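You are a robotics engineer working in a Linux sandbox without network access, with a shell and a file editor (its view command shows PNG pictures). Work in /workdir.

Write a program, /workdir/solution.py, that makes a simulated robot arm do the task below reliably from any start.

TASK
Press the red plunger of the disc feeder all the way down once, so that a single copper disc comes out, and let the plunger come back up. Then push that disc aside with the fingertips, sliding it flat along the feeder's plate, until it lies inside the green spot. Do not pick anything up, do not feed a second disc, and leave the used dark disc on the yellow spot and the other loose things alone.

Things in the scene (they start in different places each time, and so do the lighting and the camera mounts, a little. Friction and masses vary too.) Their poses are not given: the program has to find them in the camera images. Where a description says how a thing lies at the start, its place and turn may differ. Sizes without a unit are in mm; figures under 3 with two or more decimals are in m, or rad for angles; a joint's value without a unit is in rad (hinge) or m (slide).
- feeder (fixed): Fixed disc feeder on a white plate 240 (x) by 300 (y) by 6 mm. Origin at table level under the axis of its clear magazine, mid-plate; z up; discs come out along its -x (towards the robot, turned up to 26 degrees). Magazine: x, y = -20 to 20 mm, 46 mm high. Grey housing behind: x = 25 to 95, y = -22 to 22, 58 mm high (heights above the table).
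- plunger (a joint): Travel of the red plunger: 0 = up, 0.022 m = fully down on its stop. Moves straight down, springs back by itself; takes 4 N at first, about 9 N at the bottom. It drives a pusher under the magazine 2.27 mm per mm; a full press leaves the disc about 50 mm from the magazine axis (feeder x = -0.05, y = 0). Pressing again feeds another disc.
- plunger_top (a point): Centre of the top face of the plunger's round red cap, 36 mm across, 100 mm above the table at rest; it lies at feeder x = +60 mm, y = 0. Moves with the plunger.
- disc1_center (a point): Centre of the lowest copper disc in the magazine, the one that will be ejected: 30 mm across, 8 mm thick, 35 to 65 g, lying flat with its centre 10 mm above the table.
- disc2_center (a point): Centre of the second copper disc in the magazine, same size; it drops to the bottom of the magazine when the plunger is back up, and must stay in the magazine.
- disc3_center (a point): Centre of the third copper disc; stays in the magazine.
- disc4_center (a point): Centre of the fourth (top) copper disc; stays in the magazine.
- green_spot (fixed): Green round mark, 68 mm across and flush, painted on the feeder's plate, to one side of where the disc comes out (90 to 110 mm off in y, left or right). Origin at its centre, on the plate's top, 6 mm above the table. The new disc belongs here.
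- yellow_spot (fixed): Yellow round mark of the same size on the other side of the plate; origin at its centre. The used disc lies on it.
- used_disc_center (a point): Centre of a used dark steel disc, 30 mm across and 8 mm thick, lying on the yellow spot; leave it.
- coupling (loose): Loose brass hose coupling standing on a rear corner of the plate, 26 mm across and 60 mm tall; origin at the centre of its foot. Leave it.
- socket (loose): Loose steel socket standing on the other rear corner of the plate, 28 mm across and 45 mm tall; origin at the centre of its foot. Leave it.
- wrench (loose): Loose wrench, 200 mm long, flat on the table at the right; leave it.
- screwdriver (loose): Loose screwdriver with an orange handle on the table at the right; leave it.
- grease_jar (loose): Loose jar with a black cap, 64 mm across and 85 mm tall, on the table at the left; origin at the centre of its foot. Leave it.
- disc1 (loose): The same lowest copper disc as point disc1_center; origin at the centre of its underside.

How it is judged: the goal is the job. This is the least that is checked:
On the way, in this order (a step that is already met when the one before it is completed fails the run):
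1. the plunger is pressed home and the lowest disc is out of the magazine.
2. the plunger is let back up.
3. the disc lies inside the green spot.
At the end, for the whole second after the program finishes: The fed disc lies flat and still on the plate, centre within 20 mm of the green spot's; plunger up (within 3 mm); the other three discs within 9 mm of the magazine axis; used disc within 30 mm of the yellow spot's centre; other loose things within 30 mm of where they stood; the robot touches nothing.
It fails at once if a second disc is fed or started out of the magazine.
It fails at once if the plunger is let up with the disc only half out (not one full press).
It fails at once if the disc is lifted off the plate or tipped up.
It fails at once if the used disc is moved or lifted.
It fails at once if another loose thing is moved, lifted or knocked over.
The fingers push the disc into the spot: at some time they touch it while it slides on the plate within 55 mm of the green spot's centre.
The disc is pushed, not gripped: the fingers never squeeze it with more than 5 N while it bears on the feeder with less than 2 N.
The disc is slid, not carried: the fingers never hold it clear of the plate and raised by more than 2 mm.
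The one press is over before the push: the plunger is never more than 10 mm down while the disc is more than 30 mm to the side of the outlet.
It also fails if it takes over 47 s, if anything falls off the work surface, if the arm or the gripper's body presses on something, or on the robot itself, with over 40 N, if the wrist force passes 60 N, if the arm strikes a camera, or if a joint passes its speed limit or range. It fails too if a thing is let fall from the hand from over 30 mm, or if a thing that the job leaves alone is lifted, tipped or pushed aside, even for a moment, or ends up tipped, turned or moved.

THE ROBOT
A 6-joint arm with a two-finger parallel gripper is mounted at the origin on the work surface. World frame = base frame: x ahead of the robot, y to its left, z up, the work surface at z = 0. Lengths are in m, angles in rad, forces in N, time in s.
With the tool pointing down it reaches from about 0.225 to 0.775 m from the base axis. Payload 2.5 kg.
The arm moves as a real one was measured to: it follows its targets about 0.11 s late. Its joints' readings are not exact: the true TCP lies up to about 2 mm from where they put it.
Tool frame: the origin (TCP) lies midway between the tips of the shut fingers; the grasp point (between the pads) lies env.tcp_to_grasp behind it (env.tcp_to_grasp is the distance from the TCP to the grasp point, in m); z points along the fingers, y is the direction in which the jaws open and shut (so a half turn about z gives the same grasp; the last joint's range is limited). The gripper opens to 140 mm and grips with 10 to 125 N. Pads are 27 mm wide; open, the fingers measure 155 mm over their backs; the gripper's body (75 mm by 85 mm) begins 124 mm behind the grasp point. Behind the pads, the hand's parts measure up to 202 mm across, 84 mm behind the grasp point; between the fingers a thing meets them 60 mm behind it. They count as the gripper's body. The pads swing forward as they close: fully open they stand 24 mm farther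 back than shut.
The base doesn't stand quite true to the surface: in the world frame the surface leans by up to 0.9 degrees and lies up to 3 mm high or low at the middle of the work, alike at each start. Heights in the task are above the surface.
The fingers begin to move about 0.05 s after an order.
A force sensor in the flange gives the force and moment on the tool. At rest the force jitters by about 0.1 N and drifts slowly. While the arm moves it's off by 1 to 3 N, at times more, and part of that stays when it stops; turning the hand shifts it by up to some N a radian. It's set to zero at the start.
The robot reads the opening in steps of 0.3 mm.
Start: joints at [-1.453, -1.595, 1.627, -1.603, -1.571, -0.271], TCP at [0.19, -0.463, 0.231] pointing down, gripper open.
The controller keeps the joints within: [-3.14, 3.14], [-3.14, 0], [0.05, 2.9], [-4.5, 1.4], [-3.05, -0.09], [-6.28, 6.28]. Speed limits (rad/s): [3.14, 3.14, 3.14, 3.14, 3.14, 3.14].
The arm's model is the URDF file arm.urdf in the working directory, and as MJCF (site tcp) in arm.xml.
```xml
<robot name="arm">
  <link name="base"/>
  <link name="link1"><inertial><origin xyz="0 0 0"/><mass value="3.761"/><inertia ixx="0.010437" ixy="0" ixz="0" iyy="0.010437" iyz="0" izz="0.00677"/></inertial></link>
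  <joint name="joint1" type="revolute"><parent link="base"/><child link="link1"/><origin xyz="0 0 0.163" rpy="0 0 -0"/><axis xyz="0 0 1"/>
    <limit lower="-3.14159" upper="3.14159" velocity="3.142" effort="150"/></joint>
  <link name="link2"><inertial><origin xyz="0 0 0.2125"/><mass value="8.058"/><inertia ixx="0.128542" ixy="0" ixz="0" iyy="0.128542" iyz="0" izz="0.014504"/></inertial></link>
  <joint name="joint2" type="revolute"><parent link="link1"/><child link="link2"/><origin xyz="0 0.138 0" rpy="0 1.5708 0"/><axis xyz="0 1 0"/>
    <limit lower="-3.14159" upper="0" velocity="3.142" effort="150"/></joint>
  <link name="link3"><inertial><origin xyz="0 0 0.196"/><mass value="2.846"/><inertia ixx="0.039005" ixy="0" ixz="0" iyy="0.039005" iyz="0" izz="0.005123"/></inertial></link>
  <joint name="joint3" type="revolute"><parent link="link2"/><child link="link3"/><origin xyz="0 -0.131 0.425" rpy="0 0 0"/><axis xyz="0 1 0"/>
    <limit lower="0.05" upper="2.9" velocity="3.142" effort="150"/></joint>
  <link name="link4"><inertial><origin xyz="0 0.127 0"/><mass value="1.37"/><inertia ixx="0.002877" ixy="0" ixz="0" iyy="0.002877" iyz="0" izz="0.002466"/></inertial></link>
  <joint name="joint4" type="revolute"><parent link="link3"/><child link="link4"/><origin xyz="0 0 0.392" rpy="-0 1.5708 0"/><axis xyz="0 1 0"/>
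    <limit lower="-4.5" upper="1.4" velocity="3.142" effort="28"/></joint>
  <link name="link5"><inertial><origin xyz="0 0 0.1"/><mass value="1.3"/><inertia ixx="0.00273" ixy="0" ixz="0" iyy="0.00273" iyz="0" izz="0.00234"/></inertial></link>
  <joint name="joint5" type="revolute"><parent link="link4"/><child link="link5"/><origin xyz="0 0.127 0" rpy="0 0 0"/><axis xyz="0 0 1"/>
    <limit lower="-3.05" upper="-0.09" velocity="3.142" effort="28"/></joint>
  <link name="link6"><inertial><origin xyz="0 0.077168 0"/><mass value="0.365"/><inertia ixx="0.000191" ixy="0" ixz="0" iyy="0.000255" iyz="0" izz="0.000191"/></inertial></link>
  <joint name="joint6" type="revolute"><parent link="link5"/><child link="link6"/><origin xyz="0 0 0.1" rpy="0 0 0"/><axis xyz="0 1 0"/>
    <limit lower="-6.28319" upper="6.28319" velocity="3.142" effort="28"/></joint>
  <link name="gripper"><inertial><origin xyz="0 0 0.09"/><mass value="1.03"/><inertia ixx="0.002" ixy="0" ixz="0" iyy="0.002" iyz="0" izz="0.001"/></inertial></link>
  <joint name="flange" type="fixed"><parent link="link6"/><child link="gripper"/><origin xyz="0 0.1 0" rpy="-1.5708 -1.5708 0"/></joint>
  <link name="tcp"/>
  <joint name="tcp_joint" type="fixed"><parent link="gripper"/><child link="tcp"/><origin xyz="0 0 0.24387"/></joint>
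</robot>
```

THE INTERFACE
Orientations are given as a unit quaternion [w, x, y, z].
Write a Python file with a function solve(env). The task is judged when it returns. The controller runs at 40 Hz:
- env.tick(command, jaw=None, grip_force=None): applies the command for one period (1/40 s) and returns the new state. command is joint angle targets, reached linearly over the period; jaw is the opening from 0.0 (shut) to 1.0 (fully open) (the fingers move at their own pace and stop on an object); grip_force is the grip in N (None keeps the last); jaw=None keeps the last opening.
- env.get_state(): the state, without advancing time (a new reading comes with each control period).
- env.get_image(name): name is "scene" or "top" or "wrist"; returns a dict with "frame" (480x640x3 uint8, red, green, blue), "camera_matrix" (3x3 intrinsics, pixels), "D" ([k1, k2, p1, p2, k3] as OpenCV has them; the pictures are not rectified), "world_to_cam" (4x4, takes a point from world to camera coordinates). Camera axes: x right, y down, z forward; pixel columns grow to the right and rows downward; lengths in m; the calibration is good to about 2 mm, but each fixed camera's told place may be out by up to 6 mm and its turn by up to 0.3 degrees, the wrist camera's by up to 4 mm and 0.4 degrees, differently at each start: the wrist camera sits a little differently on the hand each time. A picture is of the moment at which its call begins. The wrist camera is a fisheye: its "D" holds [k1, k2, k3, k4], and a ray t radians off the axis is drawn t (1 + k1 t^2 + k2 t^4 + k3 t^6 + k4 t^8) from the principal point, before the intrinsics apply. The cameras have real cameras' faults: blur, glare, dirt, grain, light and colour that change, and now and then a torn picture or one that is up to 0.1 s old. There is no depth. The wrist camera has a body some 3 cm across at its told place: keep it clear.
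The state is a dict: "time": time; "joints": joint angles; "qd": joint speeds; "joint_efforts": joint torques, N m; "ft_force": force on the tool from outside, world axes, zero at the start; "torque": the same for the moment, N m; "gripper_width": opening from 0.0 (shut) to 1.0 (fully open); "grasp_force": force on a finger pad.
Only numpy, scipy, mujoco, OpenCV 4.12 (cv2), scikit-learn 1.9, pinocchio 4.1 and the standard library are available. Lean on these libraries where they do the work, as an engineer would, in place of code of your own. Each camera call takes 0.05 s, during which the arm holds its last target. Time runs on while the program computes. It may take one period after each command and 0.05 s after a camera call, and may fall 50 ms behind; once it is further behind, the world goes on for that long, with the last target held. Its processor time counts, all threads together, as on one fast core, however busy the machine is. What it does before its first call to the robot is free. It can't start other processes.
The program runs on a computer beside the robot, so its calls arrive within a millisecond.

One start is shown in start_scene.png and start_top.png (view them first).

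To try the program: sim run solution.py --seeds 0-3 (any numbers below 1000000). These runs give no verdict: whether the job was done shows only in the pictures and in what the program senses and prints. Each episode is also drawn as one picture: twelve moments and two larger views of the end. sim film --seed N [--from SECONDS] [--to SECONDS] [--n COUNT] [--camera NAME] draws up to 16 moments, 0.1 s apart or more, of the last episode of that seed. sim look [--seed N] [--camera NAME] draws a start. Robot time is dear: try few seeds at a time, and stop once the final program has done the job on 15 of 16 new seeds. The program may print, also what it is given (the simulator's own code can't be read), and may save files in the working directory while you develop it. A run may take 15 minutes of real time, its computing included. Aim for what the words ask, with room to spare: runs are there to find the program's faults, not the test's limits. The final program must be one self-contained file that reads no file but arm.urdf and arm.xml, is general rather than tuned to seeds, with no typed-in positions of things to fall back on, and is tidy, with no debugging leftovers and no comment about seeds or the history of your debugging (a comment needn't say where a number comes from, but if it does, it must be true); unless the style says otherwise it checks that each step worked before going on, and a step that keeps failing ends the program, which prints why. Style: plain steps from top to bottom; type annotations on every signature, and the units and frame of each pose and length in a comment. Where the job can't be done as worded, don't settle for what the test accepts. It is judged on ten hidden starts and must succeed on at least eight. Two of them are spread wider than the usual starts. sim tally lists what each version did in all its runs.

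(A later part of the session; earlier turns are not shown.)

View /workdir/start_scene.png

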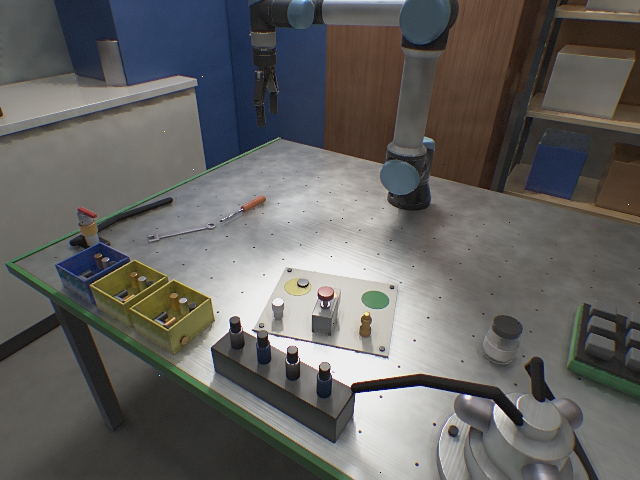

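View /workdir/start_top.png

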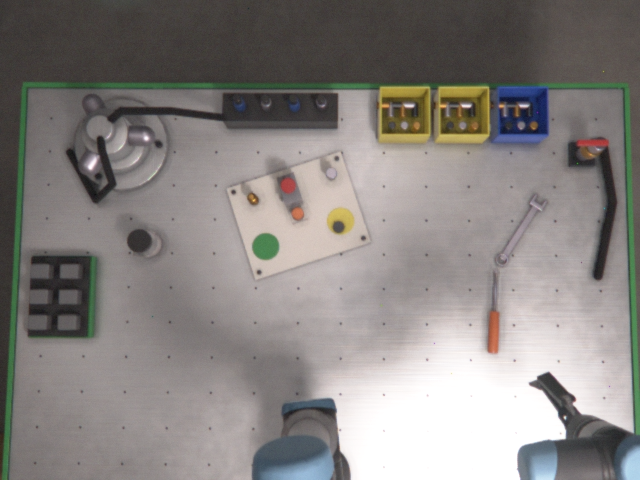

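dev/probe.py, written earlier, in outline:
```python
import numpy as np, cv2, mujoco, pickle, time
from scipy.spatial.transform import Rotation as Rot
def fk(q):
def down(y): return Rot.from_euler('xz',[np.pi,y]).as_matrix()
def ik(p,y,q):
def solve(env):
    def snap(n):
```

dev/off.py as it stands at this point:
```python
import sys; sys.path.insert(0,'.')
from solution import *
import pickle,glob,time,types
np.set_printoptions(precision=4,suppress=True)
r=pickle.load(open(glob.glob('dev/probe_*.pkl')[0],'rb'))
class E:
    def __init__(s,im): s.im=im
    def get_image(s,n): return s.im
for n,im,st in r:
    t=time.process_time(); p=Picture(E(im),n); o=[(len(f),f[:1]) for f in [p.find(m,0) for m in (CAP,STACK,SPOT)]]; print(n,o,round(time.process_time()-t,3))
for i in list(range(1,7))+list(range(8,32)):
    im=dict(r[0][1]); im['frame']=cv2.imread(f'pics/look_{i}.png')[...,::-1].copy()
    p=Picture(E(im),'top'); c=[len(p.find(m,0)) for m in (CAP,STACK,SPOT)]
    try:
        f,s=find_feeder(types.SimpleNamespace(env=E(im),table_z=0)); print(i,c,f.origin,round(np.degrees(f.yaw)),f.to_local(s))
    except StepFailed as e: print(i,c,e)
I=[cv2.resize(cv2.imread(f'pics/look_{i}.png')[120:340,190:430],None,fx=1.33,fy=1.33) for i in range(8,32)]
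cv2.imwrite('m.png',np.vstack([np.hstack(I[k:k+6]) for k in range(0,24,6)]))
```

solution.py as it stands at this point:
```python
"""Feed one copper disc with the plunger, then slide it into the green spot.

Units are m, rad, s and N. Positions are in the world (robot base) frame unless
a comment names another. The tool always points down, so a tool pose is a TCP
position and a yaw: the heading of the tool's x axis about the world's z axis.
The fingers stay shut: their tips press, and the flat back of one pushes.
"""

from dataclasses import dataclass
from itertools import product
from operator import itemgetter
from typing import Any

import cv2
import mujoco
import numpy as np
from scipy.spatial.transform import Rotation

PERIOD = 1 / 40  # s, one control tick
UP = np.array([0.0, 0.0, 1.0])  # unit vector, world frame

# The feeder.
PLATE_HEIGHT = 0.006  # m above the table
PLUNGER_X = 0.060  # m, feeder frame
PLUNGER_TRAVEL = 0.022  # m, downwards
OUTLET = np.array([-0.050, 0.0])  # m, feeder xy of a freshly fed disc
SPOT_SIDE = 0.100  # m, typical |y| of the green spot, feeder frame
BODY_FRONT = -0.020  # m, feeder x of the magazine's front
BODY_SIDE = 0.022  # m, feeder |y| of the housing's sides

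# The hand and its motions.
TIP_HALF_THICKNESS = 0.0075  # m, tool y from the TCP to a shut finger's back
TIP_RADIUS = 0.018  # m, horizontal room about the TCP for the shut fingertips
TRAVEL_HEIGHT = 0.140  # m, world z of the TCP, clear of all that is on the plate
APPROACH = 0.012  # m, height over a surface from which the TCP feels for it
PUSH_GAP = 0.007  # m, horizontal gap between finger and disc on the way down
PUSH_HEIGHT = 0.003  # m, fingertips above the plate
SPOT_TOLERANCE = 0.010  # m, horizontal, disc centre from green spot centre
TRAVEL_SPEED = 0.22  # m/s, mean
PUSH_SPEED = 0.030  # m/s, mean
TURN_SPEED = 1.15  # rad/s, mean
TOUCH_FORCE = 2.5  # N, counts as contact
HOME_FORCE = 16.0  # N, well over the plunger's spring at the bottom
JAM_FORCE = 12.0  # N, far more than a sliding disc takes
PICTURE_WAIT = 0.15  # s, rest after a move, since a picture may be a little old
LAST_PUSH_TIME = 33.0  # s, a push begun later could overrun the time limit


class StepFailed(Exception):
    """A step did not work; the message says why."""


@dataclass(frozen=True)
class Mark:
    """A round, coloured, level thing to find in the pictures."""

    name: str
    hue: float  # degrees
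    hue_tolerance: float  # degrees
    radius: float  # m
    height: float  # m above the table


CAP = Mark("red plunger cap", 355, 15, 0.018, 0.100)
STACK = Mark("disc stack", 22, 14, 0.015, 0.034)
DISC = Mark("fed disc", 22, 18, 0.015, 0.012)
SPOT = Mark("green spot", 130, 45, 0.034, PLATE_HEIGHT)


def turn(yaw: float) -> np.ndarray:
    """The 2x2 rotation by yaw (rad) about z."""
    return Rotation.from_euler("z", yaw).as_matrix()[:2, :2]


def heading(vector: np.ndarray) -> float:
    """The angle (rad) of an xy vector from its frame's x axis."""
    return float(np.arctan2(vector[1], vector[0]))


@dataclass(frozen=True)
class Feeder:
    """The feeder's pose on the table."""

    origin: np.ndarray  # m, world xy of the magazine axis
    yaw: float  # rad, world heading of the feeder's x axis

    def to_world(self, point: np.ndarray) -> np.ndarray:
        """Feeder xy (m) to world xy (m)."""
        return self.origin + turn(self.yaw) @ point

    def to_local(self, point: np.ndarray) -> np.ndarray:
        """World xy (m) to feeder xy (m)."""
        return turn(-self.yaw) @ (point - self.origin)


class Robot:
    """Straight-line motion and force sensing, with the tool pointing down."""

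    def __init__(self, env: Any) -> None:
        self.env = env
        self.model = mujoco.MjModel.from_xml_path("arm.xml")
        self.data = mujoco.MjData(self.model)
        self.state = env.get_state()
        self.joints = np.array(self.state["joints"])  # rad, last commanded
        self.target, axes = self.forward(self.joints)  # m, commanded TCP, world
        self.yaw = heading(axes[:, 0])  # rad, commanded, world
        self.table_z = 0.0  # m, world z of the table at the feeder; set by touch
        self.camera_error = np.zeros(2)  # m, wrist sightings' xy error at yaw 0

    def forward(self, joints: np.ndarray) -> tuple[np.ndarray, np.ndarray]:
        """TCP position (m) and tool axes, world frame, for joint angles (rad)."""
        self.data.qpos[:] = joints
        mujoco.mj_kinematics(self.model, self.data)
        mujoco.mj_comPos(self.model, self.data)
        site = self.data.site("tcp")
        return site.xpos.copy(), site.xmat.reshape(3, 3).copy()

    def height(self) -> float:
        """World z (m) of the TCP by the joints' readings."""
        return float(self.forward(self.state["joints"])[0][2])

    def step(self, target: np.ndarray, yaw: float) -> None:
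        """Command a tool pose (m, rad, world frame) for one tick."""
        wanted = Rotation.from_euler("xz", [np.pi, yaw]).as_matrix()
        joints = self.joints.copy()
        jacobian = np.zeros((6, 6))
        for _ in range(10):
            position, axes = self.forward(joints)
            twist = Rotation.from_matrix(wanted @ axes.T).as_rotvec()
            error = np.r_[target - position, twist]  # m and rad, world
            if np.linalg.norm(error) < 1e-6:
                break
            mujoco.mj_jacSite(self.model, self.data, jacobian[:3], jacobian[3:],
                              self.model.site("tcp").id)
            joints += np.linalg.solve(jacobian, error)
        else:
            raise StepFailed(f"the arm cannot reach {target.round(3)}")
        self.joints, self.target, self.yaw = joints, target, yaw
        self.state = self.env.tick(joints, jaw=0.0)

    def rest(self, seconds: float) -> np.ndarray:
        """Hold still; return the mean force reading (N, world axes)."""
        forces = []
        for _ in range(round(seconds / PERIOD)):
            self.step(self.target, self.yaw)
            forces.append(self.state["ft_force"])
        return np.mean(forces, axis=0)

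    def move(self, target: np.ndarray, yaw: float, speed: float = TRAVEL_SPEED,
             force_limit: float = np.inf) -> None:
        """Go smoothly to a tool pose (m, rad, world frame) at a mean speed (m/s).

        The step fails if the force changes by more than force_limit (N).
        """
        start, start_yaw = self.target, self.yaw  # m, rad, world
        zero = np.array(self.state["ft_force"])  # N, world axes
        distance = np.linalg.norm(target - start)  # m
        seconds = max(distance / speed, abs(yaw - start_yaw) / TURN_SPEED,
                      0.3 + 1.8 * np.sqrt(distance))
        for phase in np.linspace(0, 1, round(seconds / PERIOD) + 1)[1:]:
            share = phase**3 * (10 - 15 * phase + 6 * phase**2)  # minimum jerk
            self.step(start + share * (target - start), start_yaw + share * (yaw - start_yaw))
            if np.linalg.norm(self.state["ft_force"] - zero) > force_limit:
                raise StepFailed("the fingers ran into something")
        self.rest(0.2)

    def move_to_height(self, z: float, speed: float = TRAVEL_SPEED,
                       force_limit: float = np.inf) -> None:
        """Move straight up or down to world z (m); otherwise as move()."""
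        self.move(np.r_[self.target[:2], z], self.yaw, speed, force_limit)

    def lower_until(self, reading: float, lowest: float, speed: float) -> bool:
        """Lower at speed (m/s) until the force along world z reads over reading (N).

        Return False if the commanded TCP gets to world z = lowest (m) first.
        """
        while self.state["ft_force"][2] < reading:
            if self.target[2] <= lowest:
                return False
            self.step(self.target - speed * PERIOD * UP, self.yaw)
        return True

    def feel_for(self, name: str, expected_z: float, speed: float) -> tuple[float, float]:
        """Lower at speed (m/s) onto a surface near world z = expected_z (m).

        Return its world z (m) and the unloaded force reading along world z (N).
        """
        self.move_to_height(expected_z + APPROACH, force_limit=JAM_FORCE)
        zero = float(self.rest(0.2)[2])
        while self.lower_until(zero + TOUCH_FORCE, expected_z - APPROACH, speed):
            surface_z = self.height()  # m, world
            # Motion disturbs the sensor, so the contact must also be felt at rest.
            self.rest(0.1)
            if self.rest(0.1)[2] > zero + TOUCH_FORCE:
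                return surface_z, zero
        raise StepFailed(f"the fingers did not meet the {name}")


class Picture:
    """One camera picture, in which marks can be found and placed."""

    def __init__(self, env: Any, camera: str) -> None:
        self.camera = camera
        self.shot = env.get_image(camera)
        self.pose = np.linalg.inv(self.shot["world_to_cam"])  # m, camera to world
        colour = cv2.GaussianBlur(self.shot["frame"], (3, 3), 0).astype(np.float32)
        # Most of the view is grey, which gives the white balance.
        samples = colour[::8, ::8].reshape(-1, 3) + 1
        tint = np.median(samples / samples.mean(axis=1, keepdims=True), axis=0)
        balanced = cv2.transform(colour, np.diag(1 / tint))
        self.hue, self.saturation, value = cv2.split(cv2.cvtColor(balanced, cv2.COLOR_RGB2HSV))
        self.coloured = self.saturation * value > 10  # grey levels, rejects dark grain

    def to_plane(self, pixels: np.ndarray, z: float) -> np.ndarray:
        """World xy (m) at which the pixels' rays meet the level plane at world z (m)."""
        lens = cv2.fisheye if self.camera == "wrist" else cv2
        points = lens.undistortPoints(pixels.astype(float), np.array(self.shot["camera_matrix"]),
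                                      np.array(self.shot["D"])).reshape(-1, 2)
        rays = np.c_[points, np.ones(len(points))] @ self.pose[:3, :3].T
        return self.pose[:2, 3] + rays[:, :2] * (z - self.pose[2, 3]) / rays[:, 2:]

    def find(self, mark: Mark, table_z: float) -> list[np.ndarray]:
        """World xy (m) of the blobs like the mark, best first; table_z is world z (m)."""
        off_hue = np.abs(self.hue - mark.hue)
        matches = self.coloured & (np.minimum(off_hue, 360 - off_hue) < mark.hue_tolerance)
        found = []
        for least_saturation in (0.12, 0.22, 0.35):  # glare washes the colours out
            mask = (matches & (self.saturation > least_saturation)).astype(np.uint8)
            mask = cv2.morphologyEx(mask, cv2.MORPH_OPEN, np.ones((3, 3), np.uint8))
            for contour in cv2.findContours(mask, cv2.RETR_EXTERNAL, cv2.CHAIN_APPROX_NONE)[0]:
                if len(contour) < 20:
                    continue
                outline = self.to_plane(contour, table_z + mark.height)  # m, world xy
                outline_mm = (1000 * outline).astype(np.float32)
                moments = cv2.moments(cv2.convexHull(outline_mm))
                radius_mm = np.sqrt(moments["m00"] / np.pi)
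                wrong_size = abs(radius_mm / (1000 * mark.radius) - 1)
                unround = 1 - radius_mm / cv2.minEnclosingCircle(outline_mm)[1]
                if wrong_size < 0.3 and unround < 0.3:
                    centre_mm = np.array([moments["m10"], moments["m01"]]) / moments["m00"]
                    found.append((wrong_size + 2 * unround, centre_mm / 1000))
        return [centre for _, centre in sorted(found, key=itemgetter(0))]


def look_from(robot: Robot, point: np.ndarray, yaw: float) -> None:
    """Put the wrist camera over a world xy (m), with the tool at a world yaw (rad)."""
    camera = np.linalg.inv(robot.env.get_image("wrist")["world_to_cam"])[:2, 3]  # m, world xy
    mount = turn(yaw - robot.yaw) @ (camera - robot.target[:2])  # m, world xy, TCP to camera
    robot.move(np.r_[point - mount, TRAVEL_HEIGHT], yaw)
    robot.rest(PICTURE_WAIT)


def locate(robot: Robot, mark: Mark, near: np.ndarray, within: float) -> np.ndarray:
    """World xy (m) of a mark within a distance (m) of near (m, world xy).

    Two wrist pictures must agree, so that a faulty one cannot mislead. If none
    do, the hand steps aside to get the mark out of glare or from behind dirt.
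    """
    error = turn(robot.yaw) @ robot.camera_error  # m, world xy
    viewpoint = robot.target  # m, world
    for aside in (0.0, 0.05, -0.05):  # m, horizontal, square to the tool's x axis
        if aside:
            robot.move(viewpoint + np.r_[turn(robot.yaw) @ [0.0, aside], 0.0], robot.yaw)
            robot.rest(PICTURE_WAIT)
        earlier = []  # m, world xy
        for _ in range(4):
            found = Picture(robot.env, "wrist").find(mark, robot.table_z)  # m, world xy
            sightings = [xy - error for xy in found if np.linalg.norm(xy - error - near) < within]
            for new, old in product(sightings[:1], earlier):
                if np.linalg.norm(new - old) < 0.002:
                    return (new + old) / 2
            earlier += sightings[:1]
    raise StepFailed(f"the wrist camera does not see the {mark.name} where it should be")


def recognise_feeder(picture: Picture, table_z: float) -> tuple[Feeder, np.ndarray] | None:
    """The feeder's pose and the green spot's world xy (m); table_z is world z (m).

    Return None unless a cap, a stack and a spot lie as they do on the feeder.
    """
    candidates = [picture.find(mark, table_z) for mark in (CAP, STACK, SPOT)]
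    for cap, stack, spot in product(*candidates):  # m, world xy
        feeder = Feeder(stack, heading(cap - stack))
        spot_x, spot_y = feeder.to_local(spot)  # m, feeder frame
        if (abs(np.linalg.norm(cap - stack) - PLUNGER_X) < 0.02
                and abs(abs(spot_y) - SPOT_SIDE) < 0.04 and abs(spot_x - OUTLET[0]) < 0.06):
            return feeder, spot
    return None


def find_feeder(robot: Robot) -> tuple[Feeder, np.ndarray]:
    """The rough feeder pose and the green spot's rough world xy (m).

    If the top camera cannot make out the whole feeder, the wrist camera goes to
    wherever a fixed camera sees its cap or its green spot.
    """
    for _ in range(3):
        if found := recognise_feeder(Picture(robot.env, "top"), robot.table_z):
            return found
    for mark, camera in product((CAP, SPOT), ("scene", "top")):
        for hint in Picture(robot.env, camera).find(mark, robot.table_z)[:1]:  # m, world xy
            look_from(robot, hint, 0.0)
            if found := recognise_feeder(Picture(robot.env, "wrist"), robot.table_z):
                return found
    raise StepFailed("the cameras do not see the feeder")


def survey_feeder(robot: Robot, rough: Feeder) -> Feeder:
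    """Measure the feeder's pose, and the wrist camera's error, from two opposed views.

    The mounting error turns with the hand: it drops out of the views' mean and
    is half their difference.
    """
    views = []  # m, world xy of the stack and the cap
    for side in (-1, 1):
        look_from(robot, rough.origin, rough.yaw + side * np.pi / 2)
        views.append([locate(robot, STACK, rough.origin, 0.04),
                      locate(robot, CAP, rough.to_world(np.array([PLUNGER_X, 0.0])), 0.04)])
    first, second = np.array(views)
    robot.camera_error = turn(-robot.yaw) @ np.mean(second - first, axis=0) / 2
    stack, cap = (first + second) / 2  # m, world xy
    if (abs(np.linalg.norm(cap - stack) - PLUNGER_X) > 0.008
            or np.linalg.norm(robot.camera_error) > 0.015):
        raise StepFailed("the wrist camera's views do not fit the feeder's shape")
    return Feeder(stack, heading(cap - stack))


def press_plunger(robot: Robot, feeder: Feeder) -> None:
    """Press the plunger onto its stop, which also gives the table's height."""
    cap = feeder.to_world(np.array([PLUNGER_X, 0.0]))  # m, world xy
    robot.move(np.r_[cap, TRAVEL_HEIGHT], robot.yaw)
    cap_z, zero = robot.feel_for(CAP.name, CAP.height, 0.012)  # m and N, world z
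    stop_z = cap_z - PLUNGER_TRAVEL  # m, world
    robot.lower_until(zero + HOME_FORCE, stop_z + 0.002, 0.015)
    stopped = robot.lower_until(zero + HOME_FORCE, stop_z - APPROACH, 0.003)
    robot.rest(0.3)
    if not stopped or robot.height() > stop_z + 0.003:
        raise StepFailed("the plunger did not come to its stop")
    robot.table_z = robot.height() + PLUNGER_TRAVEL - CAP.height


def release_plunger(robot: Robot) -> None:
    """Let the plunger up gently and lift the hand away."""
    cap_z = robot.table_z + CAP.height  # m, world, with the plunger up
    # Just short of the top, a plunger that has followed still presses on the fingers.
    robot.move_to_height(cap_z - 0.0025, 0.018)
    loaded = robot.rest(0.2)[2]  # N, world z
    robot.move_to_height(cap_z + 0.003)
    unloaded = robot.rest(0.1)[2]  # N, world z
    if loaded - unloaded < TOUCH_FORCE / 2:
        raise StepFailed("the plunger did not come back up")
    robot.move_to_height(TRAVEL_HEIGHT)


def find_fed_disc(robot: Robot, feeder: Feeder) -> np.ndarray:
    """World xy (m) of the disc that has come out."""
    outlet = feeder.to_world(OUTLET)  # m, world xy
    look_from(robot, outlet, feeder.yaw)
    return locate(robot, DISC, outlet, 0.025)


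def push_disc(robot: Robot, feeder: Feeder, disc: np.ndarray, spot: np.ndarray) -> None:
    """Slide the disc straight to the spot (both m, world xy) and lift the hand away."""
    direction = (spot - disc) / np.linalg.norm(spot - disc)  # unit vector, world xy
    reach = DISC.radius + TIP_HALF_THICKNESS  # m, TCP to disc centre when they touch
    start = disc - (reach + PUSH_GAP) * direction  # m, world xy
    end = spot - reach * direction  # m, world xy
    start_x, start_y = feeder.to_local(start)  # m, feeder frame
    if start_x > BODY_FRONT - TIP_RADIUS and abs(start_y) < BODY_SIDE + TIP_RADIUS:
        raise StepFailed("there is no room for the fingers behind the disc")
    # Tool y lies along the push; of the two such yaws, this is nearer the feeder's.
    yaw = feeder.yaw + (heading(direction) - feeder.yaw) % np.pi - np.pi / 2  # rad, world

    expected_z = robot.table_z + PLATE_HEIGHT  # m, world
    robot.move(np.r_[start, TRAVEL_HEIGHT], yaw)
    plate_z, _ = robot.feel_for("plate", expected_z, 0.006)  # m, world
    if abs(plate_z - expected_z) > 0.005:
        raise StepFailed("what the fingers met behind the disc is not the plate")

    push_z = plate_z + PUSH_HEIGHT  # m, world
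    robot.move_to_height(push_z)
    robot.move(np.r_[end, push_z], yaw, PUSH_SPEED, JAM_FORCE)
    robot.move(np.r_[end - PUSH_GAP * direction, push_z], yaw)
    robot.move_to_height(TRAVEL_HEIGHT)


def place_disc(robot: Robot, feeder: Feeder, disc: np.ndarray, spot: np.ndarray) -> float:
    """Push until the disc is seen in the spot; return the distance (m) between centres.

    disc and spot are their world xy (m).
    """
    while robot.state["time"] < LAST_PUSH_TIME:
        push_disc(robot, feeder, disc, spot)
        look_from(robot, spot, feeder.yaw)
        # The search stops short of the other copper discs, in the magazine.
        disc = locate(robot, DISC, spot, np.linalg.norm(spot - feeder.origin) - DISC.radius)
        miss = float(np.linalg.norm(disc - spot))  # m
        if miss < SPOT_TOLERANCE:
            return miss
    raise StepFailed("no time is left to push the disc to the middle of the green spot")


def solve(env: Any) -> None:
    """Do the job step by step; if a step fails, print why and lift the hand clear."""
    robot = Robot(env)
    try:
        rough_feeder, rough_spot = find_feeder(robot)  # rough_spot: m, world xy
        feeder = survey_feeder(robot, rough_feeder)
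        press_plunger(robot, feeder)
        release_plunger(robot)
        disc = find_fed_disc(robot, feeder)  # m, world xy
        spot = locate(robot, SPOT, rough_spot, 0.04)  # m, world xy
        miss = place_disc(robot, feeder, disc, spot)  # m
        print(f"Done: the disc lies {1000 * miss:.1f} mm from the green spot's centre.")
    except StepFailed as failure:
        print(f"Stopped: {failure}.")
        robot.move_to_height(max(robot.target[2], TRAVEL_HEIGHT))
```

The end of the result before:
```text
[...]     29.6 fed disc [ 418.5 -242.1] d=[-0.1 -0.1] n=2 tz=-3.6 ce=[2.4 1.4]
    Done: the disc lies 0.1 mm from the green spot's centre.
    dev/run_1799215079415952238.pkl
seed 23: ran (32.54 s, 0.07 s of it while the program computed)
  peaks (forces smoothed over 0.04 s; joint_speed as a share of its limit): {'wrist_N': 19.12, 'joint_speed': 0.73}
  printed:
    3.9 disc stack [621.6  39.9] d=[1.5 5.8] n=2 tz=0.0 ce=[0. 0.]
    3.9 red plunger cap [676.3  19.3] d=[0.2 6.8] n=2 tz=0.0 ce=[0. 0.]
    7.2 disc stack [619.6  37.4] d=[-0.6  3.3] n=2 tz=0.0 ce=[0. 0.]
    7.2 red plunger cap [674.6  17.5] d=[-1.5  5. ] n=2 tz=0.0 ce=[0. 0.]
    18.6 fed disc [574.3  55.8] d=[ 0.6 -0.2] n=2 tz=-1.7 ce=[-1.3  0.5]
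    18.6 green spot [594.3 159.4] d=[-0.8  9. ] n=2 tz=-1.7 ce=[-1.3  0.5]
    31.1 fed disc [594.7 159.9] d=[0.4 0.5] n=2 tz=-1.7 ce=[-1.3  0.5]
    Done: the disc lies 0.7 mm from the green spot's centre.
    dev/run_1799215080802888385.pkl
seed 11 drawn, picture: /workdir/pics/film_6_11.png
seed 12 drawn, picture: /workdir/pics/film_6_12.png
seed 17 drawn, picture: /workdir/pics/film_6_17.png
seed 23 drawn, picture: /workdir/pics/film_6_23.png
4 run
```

```bash
cd /workdir; cat > dev/col.py <<'E'
import sys; sys.path.insert(0,'.'); sys.path.insert(0,'dev')
from solution import *
from probe import fk
import pickle,glob
class E:
    def __init__(s,im): s.im=im
    def get_image(s,n): return s.im
rows=[]
for f in sorted(glob.glob('dev/run_*.pkl')):
    log,ims=pickle.load(open(f,'rb')); last=-9; row=[]; print(f)
    Z=np.array([[s['time'],fk(s['joints'])[0][2],s['ft_force'][2],s['grasp_force']] for q,s in log])
    lo=Z[Z[:,1]<.012]; k=lo[:,1].argmin(); print(' plate z',lo[k,1].round(4),'peak',lo[:,2].max().round(1),'pad force in push',lo[k+40:,3].max().round(2))
    for i,(n,im,t) in enumerate(ims):
        if n=='top' or (i and ims[i-1][2]==t and t>0):
            p=Picture(E(im),n); o=[]
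            for m in (CAP,STACK,SPOT):
                c=p.find(m,0); fe=recognise_feeder(p,0)
                c=[x for x in c if fe and np.linalg.norm(x-fe[0].origin)<(.06 if m is STACK else .15)]
                if c:
                    P=(im['world_to_cam']@np.r_[c[0],m.height,1])[:3].reshape(1,1,3)
                    u,v=(cv2.fisheye if n=='wrist' else cv2).projectPoints(P,np.zeros(3),np.zeros(3),im['camera_matrix'],np.array(im['D']))[0].ravel().astype(int)
                    o.append((len(c),int(np.median(p.hue[v-3:v+4,u-3:u+4])),round(float(p.saturation[v-3:v+4,u-3:u+4].mean()),2)))
            print('  ',n,round(t,1),o)
            if n=='wrist' and t-last>.5: row.append(im['frame'][:290,130:510,::-1]); last=t
    rows.append(np.hstack(row[:2]+row[-2:]))
cv2.imwrite('m.png',np.vstack(rows[1:]))
E
python3 dev/col.py; sim film --seed 17 --from 19.5 --to 27.5 --n 12 --camera wrist
```

View /workdir/m.png

```text
dev/run_1799188779898698212.pkl
 plate z 0.0035 peak 17.4 pad force in push 0.1
   top 0 [(3, 1, 0.67), (2, 18, 0.59), (3, 108, 0.38)]
   wrist 3.5 [(3, 0, 0.68), (3, 18, 0.61), (2, 100, 0.31)]
   wrist 3.5 [(3, 0, 0.69), (3, 18, 0.61), (2, 100, 0.31)]
   wrist 3.5 [(3, 0, 0.68), (3, 18, 0.61), (2, 99, 0.31)]
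   wrist 3.5 [(3, 0, 0.68), (3, 18, 0.61), (2, 100, 0.31)]
   wrist 6.8 [(3, 0, 0.66), (3, 17, 0.58), (2, 99, 0.3)]
   wrist 6.8 [(3, 0, 0.65), (3, 17, 0.59), (2, 100, 0.29)]
   wrist 6.8 [(3, 0, 0.66), (3, 17, 0.58), (2, 98, 0.3)]
   wrist 12.8 [(3, 352, 0.11), (6, 17, 0.6), (3, 104, 0.36)]
   wrist 17.6 [(3, 0, 0.68), (6, 18, 0.6), (3, 98, 0.35)]
   wrist 17.6 [(3, 0, 0.68), (6, 18, 0.6), (2, 98, 0.35)]
   wrist 17.6 [(3, 0, 0.68), (6, 18, 0.6), (3, 98, 0.35)]
   wrist 29.4 [(3, 359, 0.68), (3, 17, 0.62), (3, 21, 0.61)]
dev/run_1799215078702237951.pkl
 plate z 0.0041 peak 15.3 pad force in push 0.14
   top 0 [(3, 359, 0.51), (3, 14, 0.43), (2, 152, 0.34)]
   wrist 3.5 [(3, 0, 0.57), (3, 16, 0.52), (3, 132, 0.37)]
   wrist 3.5 [(3, 358, 0.58), (3, 16, 0.52), (3, 132, 0.37)]
   wrist 3.5 [(3, 359, 0.57), (3, 16, 0.53), (3, 132, 0.38)]
   wrist 3.5 [(3, 0, 0.58), (3, 16, 0.52), (3, 132, 0.37)]
   wrist 6.8 [(3, 0, 0.56), (3, 16, 0.52), (3, 133, 0.38)]
   wrist 6.8 [(3, 358, 0.56), (3, 16, 0.52), (3, 132, 0.39)]
   wrist 6.8 [(3, 359, 0.56), (3, 16, 0.52), (3, 132, 0.39)]
   wrist 18.1 [(3, 0, 0.58), (6, 17, 0.56), (3, 133, 0.41)]
   wrist 18.1 [(3, 358, 0.58), (6, 17, 0.56), (3, 133, 0.41)]
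   wrist 18.1 [(3, 359, 0.58), (6, 17, 0.56), (3, 132, 0.41)]
   wrist 30.2 [(3, 0, 0.62), (3, 17, 0.56), (3, 16, 0.53)]
dev/run_1799215079415952238.pkl
 plate z 0.0025 peak 20.0 pad force in push 0.1
   top 0 [(3, 0, 0.72), (3, 18, 0.64), (3, 126, 0.43)]
   wrist 2.9 [(3, 1, 0.71), (3, 19, 0.6), (3, 126, 0.43)]
   wrist 2.9 [(3, 1, 0.71), (3, 19, 0.6), (3, 127, 0.43)]
   wrist 2.9 [(3, 1, 0.71), (3, 20, 0.61), (3, 126, 0.43)]
   wrist 2.9 [(3, 1, 0.7), (3, 19, 0.6), (3, 126, 0.44)]
   wrist 6.2 [(3, 0, 0.67), (3, 19, 0.58), (3, 128, 0.43)]
   wrist 6.2 [(3, 1, 0.68), (3, 20, 0.59), (3, 128, 0.43)]
   wrist 6.2 [(3, 1, 0.67), (3, 19, 0.59), (3, 128, 0.43)]
   wrist 17.6 [(3, 1, 0.7), (6, 19, 0.61), (3, 126, 0.47)]
   wrist 17.6 [(3, 1, 0.7), (6, 18, 0.61), (3, 124, 0.46)]
   wrist 17.6 [(3, 1, 0.7), (6, 19, 0.6), (3, 124, 0.46)]
   wrist 29.6 [(3, 1, 0.7), (3, 19, 0.56), (3, 19, 0.62)]
dev/run_1799215080780715077.pkl
 plate z 0.0058 peak 9.8 pad force in push 0.07
   top 0 [(3, 359, 0.65), (3, 16, 0.64), (3, 126, 0.48)]
   wrist 4.4 [(3, 359, 0.63), (3, 16, 0.58), (3, 132, 0.46)]
   wrist 4.4 [(3, 359, 0.63), (3, 16, 0.59), (3, 131, 0.46)]
   wrist 4.4 [(3, 358, 0.62), (3, 16, 0.58), (3, 131, 0.47)]
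   wrist 4.4 [(3, 359, 0.63), (3, 16, 0.59), (3, 132, 0.46)]
   wrist 7.7 [(3, 359, 0.63), (3, 16, 0.59), (3, 132, 0.51)]
   wrist 7.7 [(3, 359, 0.64), (3, 16, 0.59), (3, 133, 0.49)]
   wrist 7.7 [(3, 359, 0.63), (3, 16, 0.58), (3, 132, 0.5)]
   wrist 19.0 [(3, 359, 0.66), (6, 16, 0.62), (3, 131, 0.45)]
   wrist 19.0 [(3, 359, 0.68), (6, 16, 0.6), (3, 132, 0.46)]
   wrist 19.0 [(3, 359, 0.65), (6, 16, 0.61), (3, 131, 0.46)]
   wrist 30.9 [(3, 359, 0.65), (3, 16, 0.62), (3, 16, 0.61)]
dev/run_1799215080802888385.pkl
 plate z 0.0041 peak 12.3 pad force in push 0.09
   top 0 [(1, 3, 0.49), (1, 17, 0.6), (3, 88, 0.46)]
   wrist 3.9 [(3, 0, 0.45), (3, 17, 0.54), (2, 123, 0.3)]
   wrist 3.9 [(3, 1, 0.45), (3, 17, 0.54), (2, 124, 0.3)]
   wrist 3.9 [(3, 0, 0.45), (3, 17, 0.54), (2, 123, 0.3)]
   wrist 3.9 [(3, 0, 0.45), (3, 17, 0.54), (2, 123, 0.3)]
   wrist 7.2 [(4, 1, 0.46), (3, 17, 0.54), (2, 124, 0.3)]
   wrist 7.2 [(5, 0, 0.46), (3, 17, 0.54), (2, 124, 0.3)]
   wrist 7.2 [(4, 1, 0.46), (3, 17, 0.54), (2, 124, 0.3)]
   wrist 18.6 [(2, 1, 0.26), (6, 19, 0.52), (2, 124, 0.34)]
   wrist 18.6 [(2, 1, 0.26), (6, 19, 0.52), (2, 124, 0.34)]
   wrist 18.6 [(2, 1, 0.26), (6, 19, 0.52), (2, 124, 0.34)]
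   wrist 31.1 [(2, 1, 0.23), (3, 18, 0.55), (3, 18, 0.52)]
picture: /workdir/pics/part_0_17.png
```

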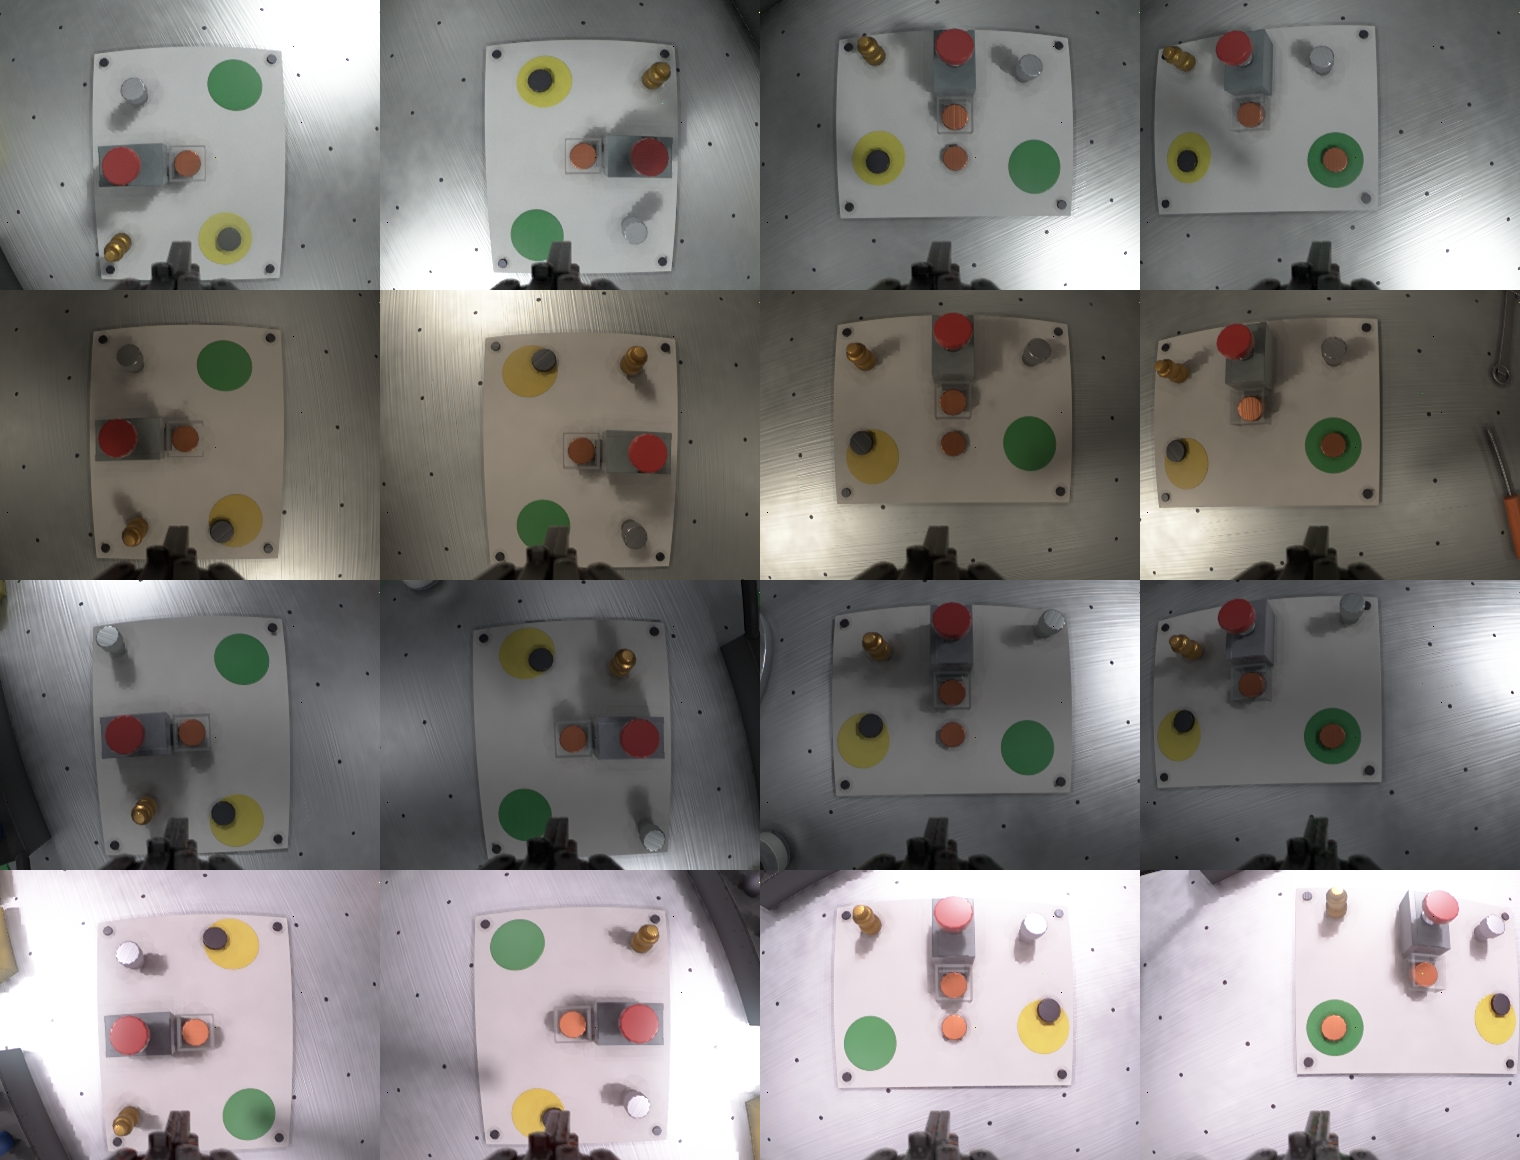

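View /workdir/pics/part_0_17.png

```bash
cd /workdir; sed -i 's/"green spot", 130, 45/"green spot", 125, 55/; s/(0.12, 0.22, 0.35):  # glare washes the colours out/(0.12, 0.22, 0.33, 0.45):  # the light changes how vivid colours are/' solution.py; python3 dev/off.py | tail -30 | grep -c see
cat solution.py - dev/tail.py > dev/fault.py <<'E'

_rf=recognise_feeder
def recognise_feeder(p,z): return None if p.camera=='top' else _rf(p,z)
_pd=push_disc; _n=[0,0]
def push_disc(r,f,d,s):
    _n[0]+=1
    _pd(r,f,d,s+(turn(f.yaw)@[-.012,-.012*np.sign(f.to_local(s)[1])] if _n[0]==1 else 0))
E
sim run dev/fault.py --seeds 20
```

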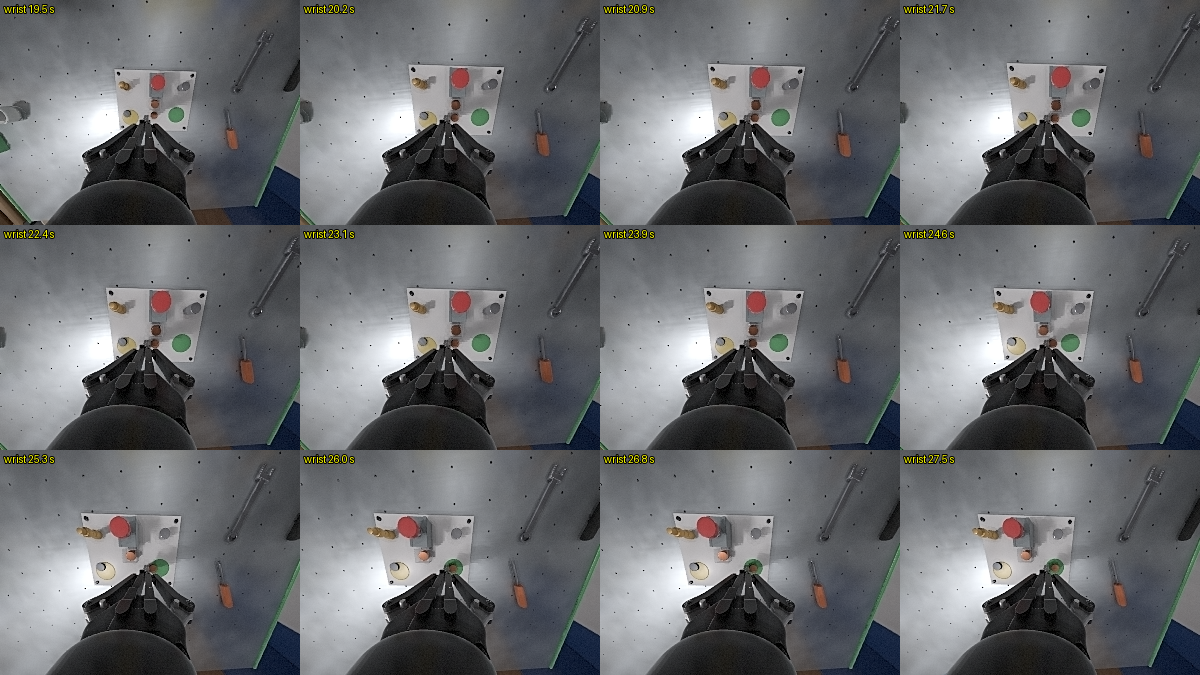

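```text
0
seed 20: ran (42.2 s)
  peaks (forces smoothed over 0.04 s; joint_speed as a share of its limit): {'wrist_N': 21.27, 'joint_speed': 0.75}
  printed:
    4.9 disc stack [494.3 -20.1] d=[ 2.  -0.8] n=2 tz=0.0 ce=[0. 0.]
    4.9 red plunger cap [552.9 -19.1] d=[ 0.7 -0.7] n=2 tz=0.0 ce=[0. 0.]
    8.2 disc stack [490.4 -21.3] d=[-1.8 -2. ] n=2 tz=0.0 ce=[0. 0.]
    8.2 red plunger cap [549.  -19.8] d=[-3.3 -1.4] n=2 tz=0.0 ce=[0. 0.]
    19.5 fed disc [443.9 -21.6] d=[1.6 0.1] n=2 tz=-2.4 ce=[-0.5  1.9]
    19.5 green spot [433.6  81.4] d=[-1.2 -0.7] n=2 tz=-2.4 ce=[-0.5  1.9]
    31.6 fed disc [422.1  69.4] d=[-11.5 -12. ] n=2 tz=-2.4 ce=[-0.5  1.9]
    40.8 fed disc [433.8  81.7] d=[0.2 0.3] n=2 tz=-2.4 ce=[-0.5  1.9]
    Done: the disc lies 0.3 mm from the green spot's centre.
    dev/run_1799215319376422155.pkl
seed 20 drawn, picture: /workdir/pics/film_7_20.png
1 run
```

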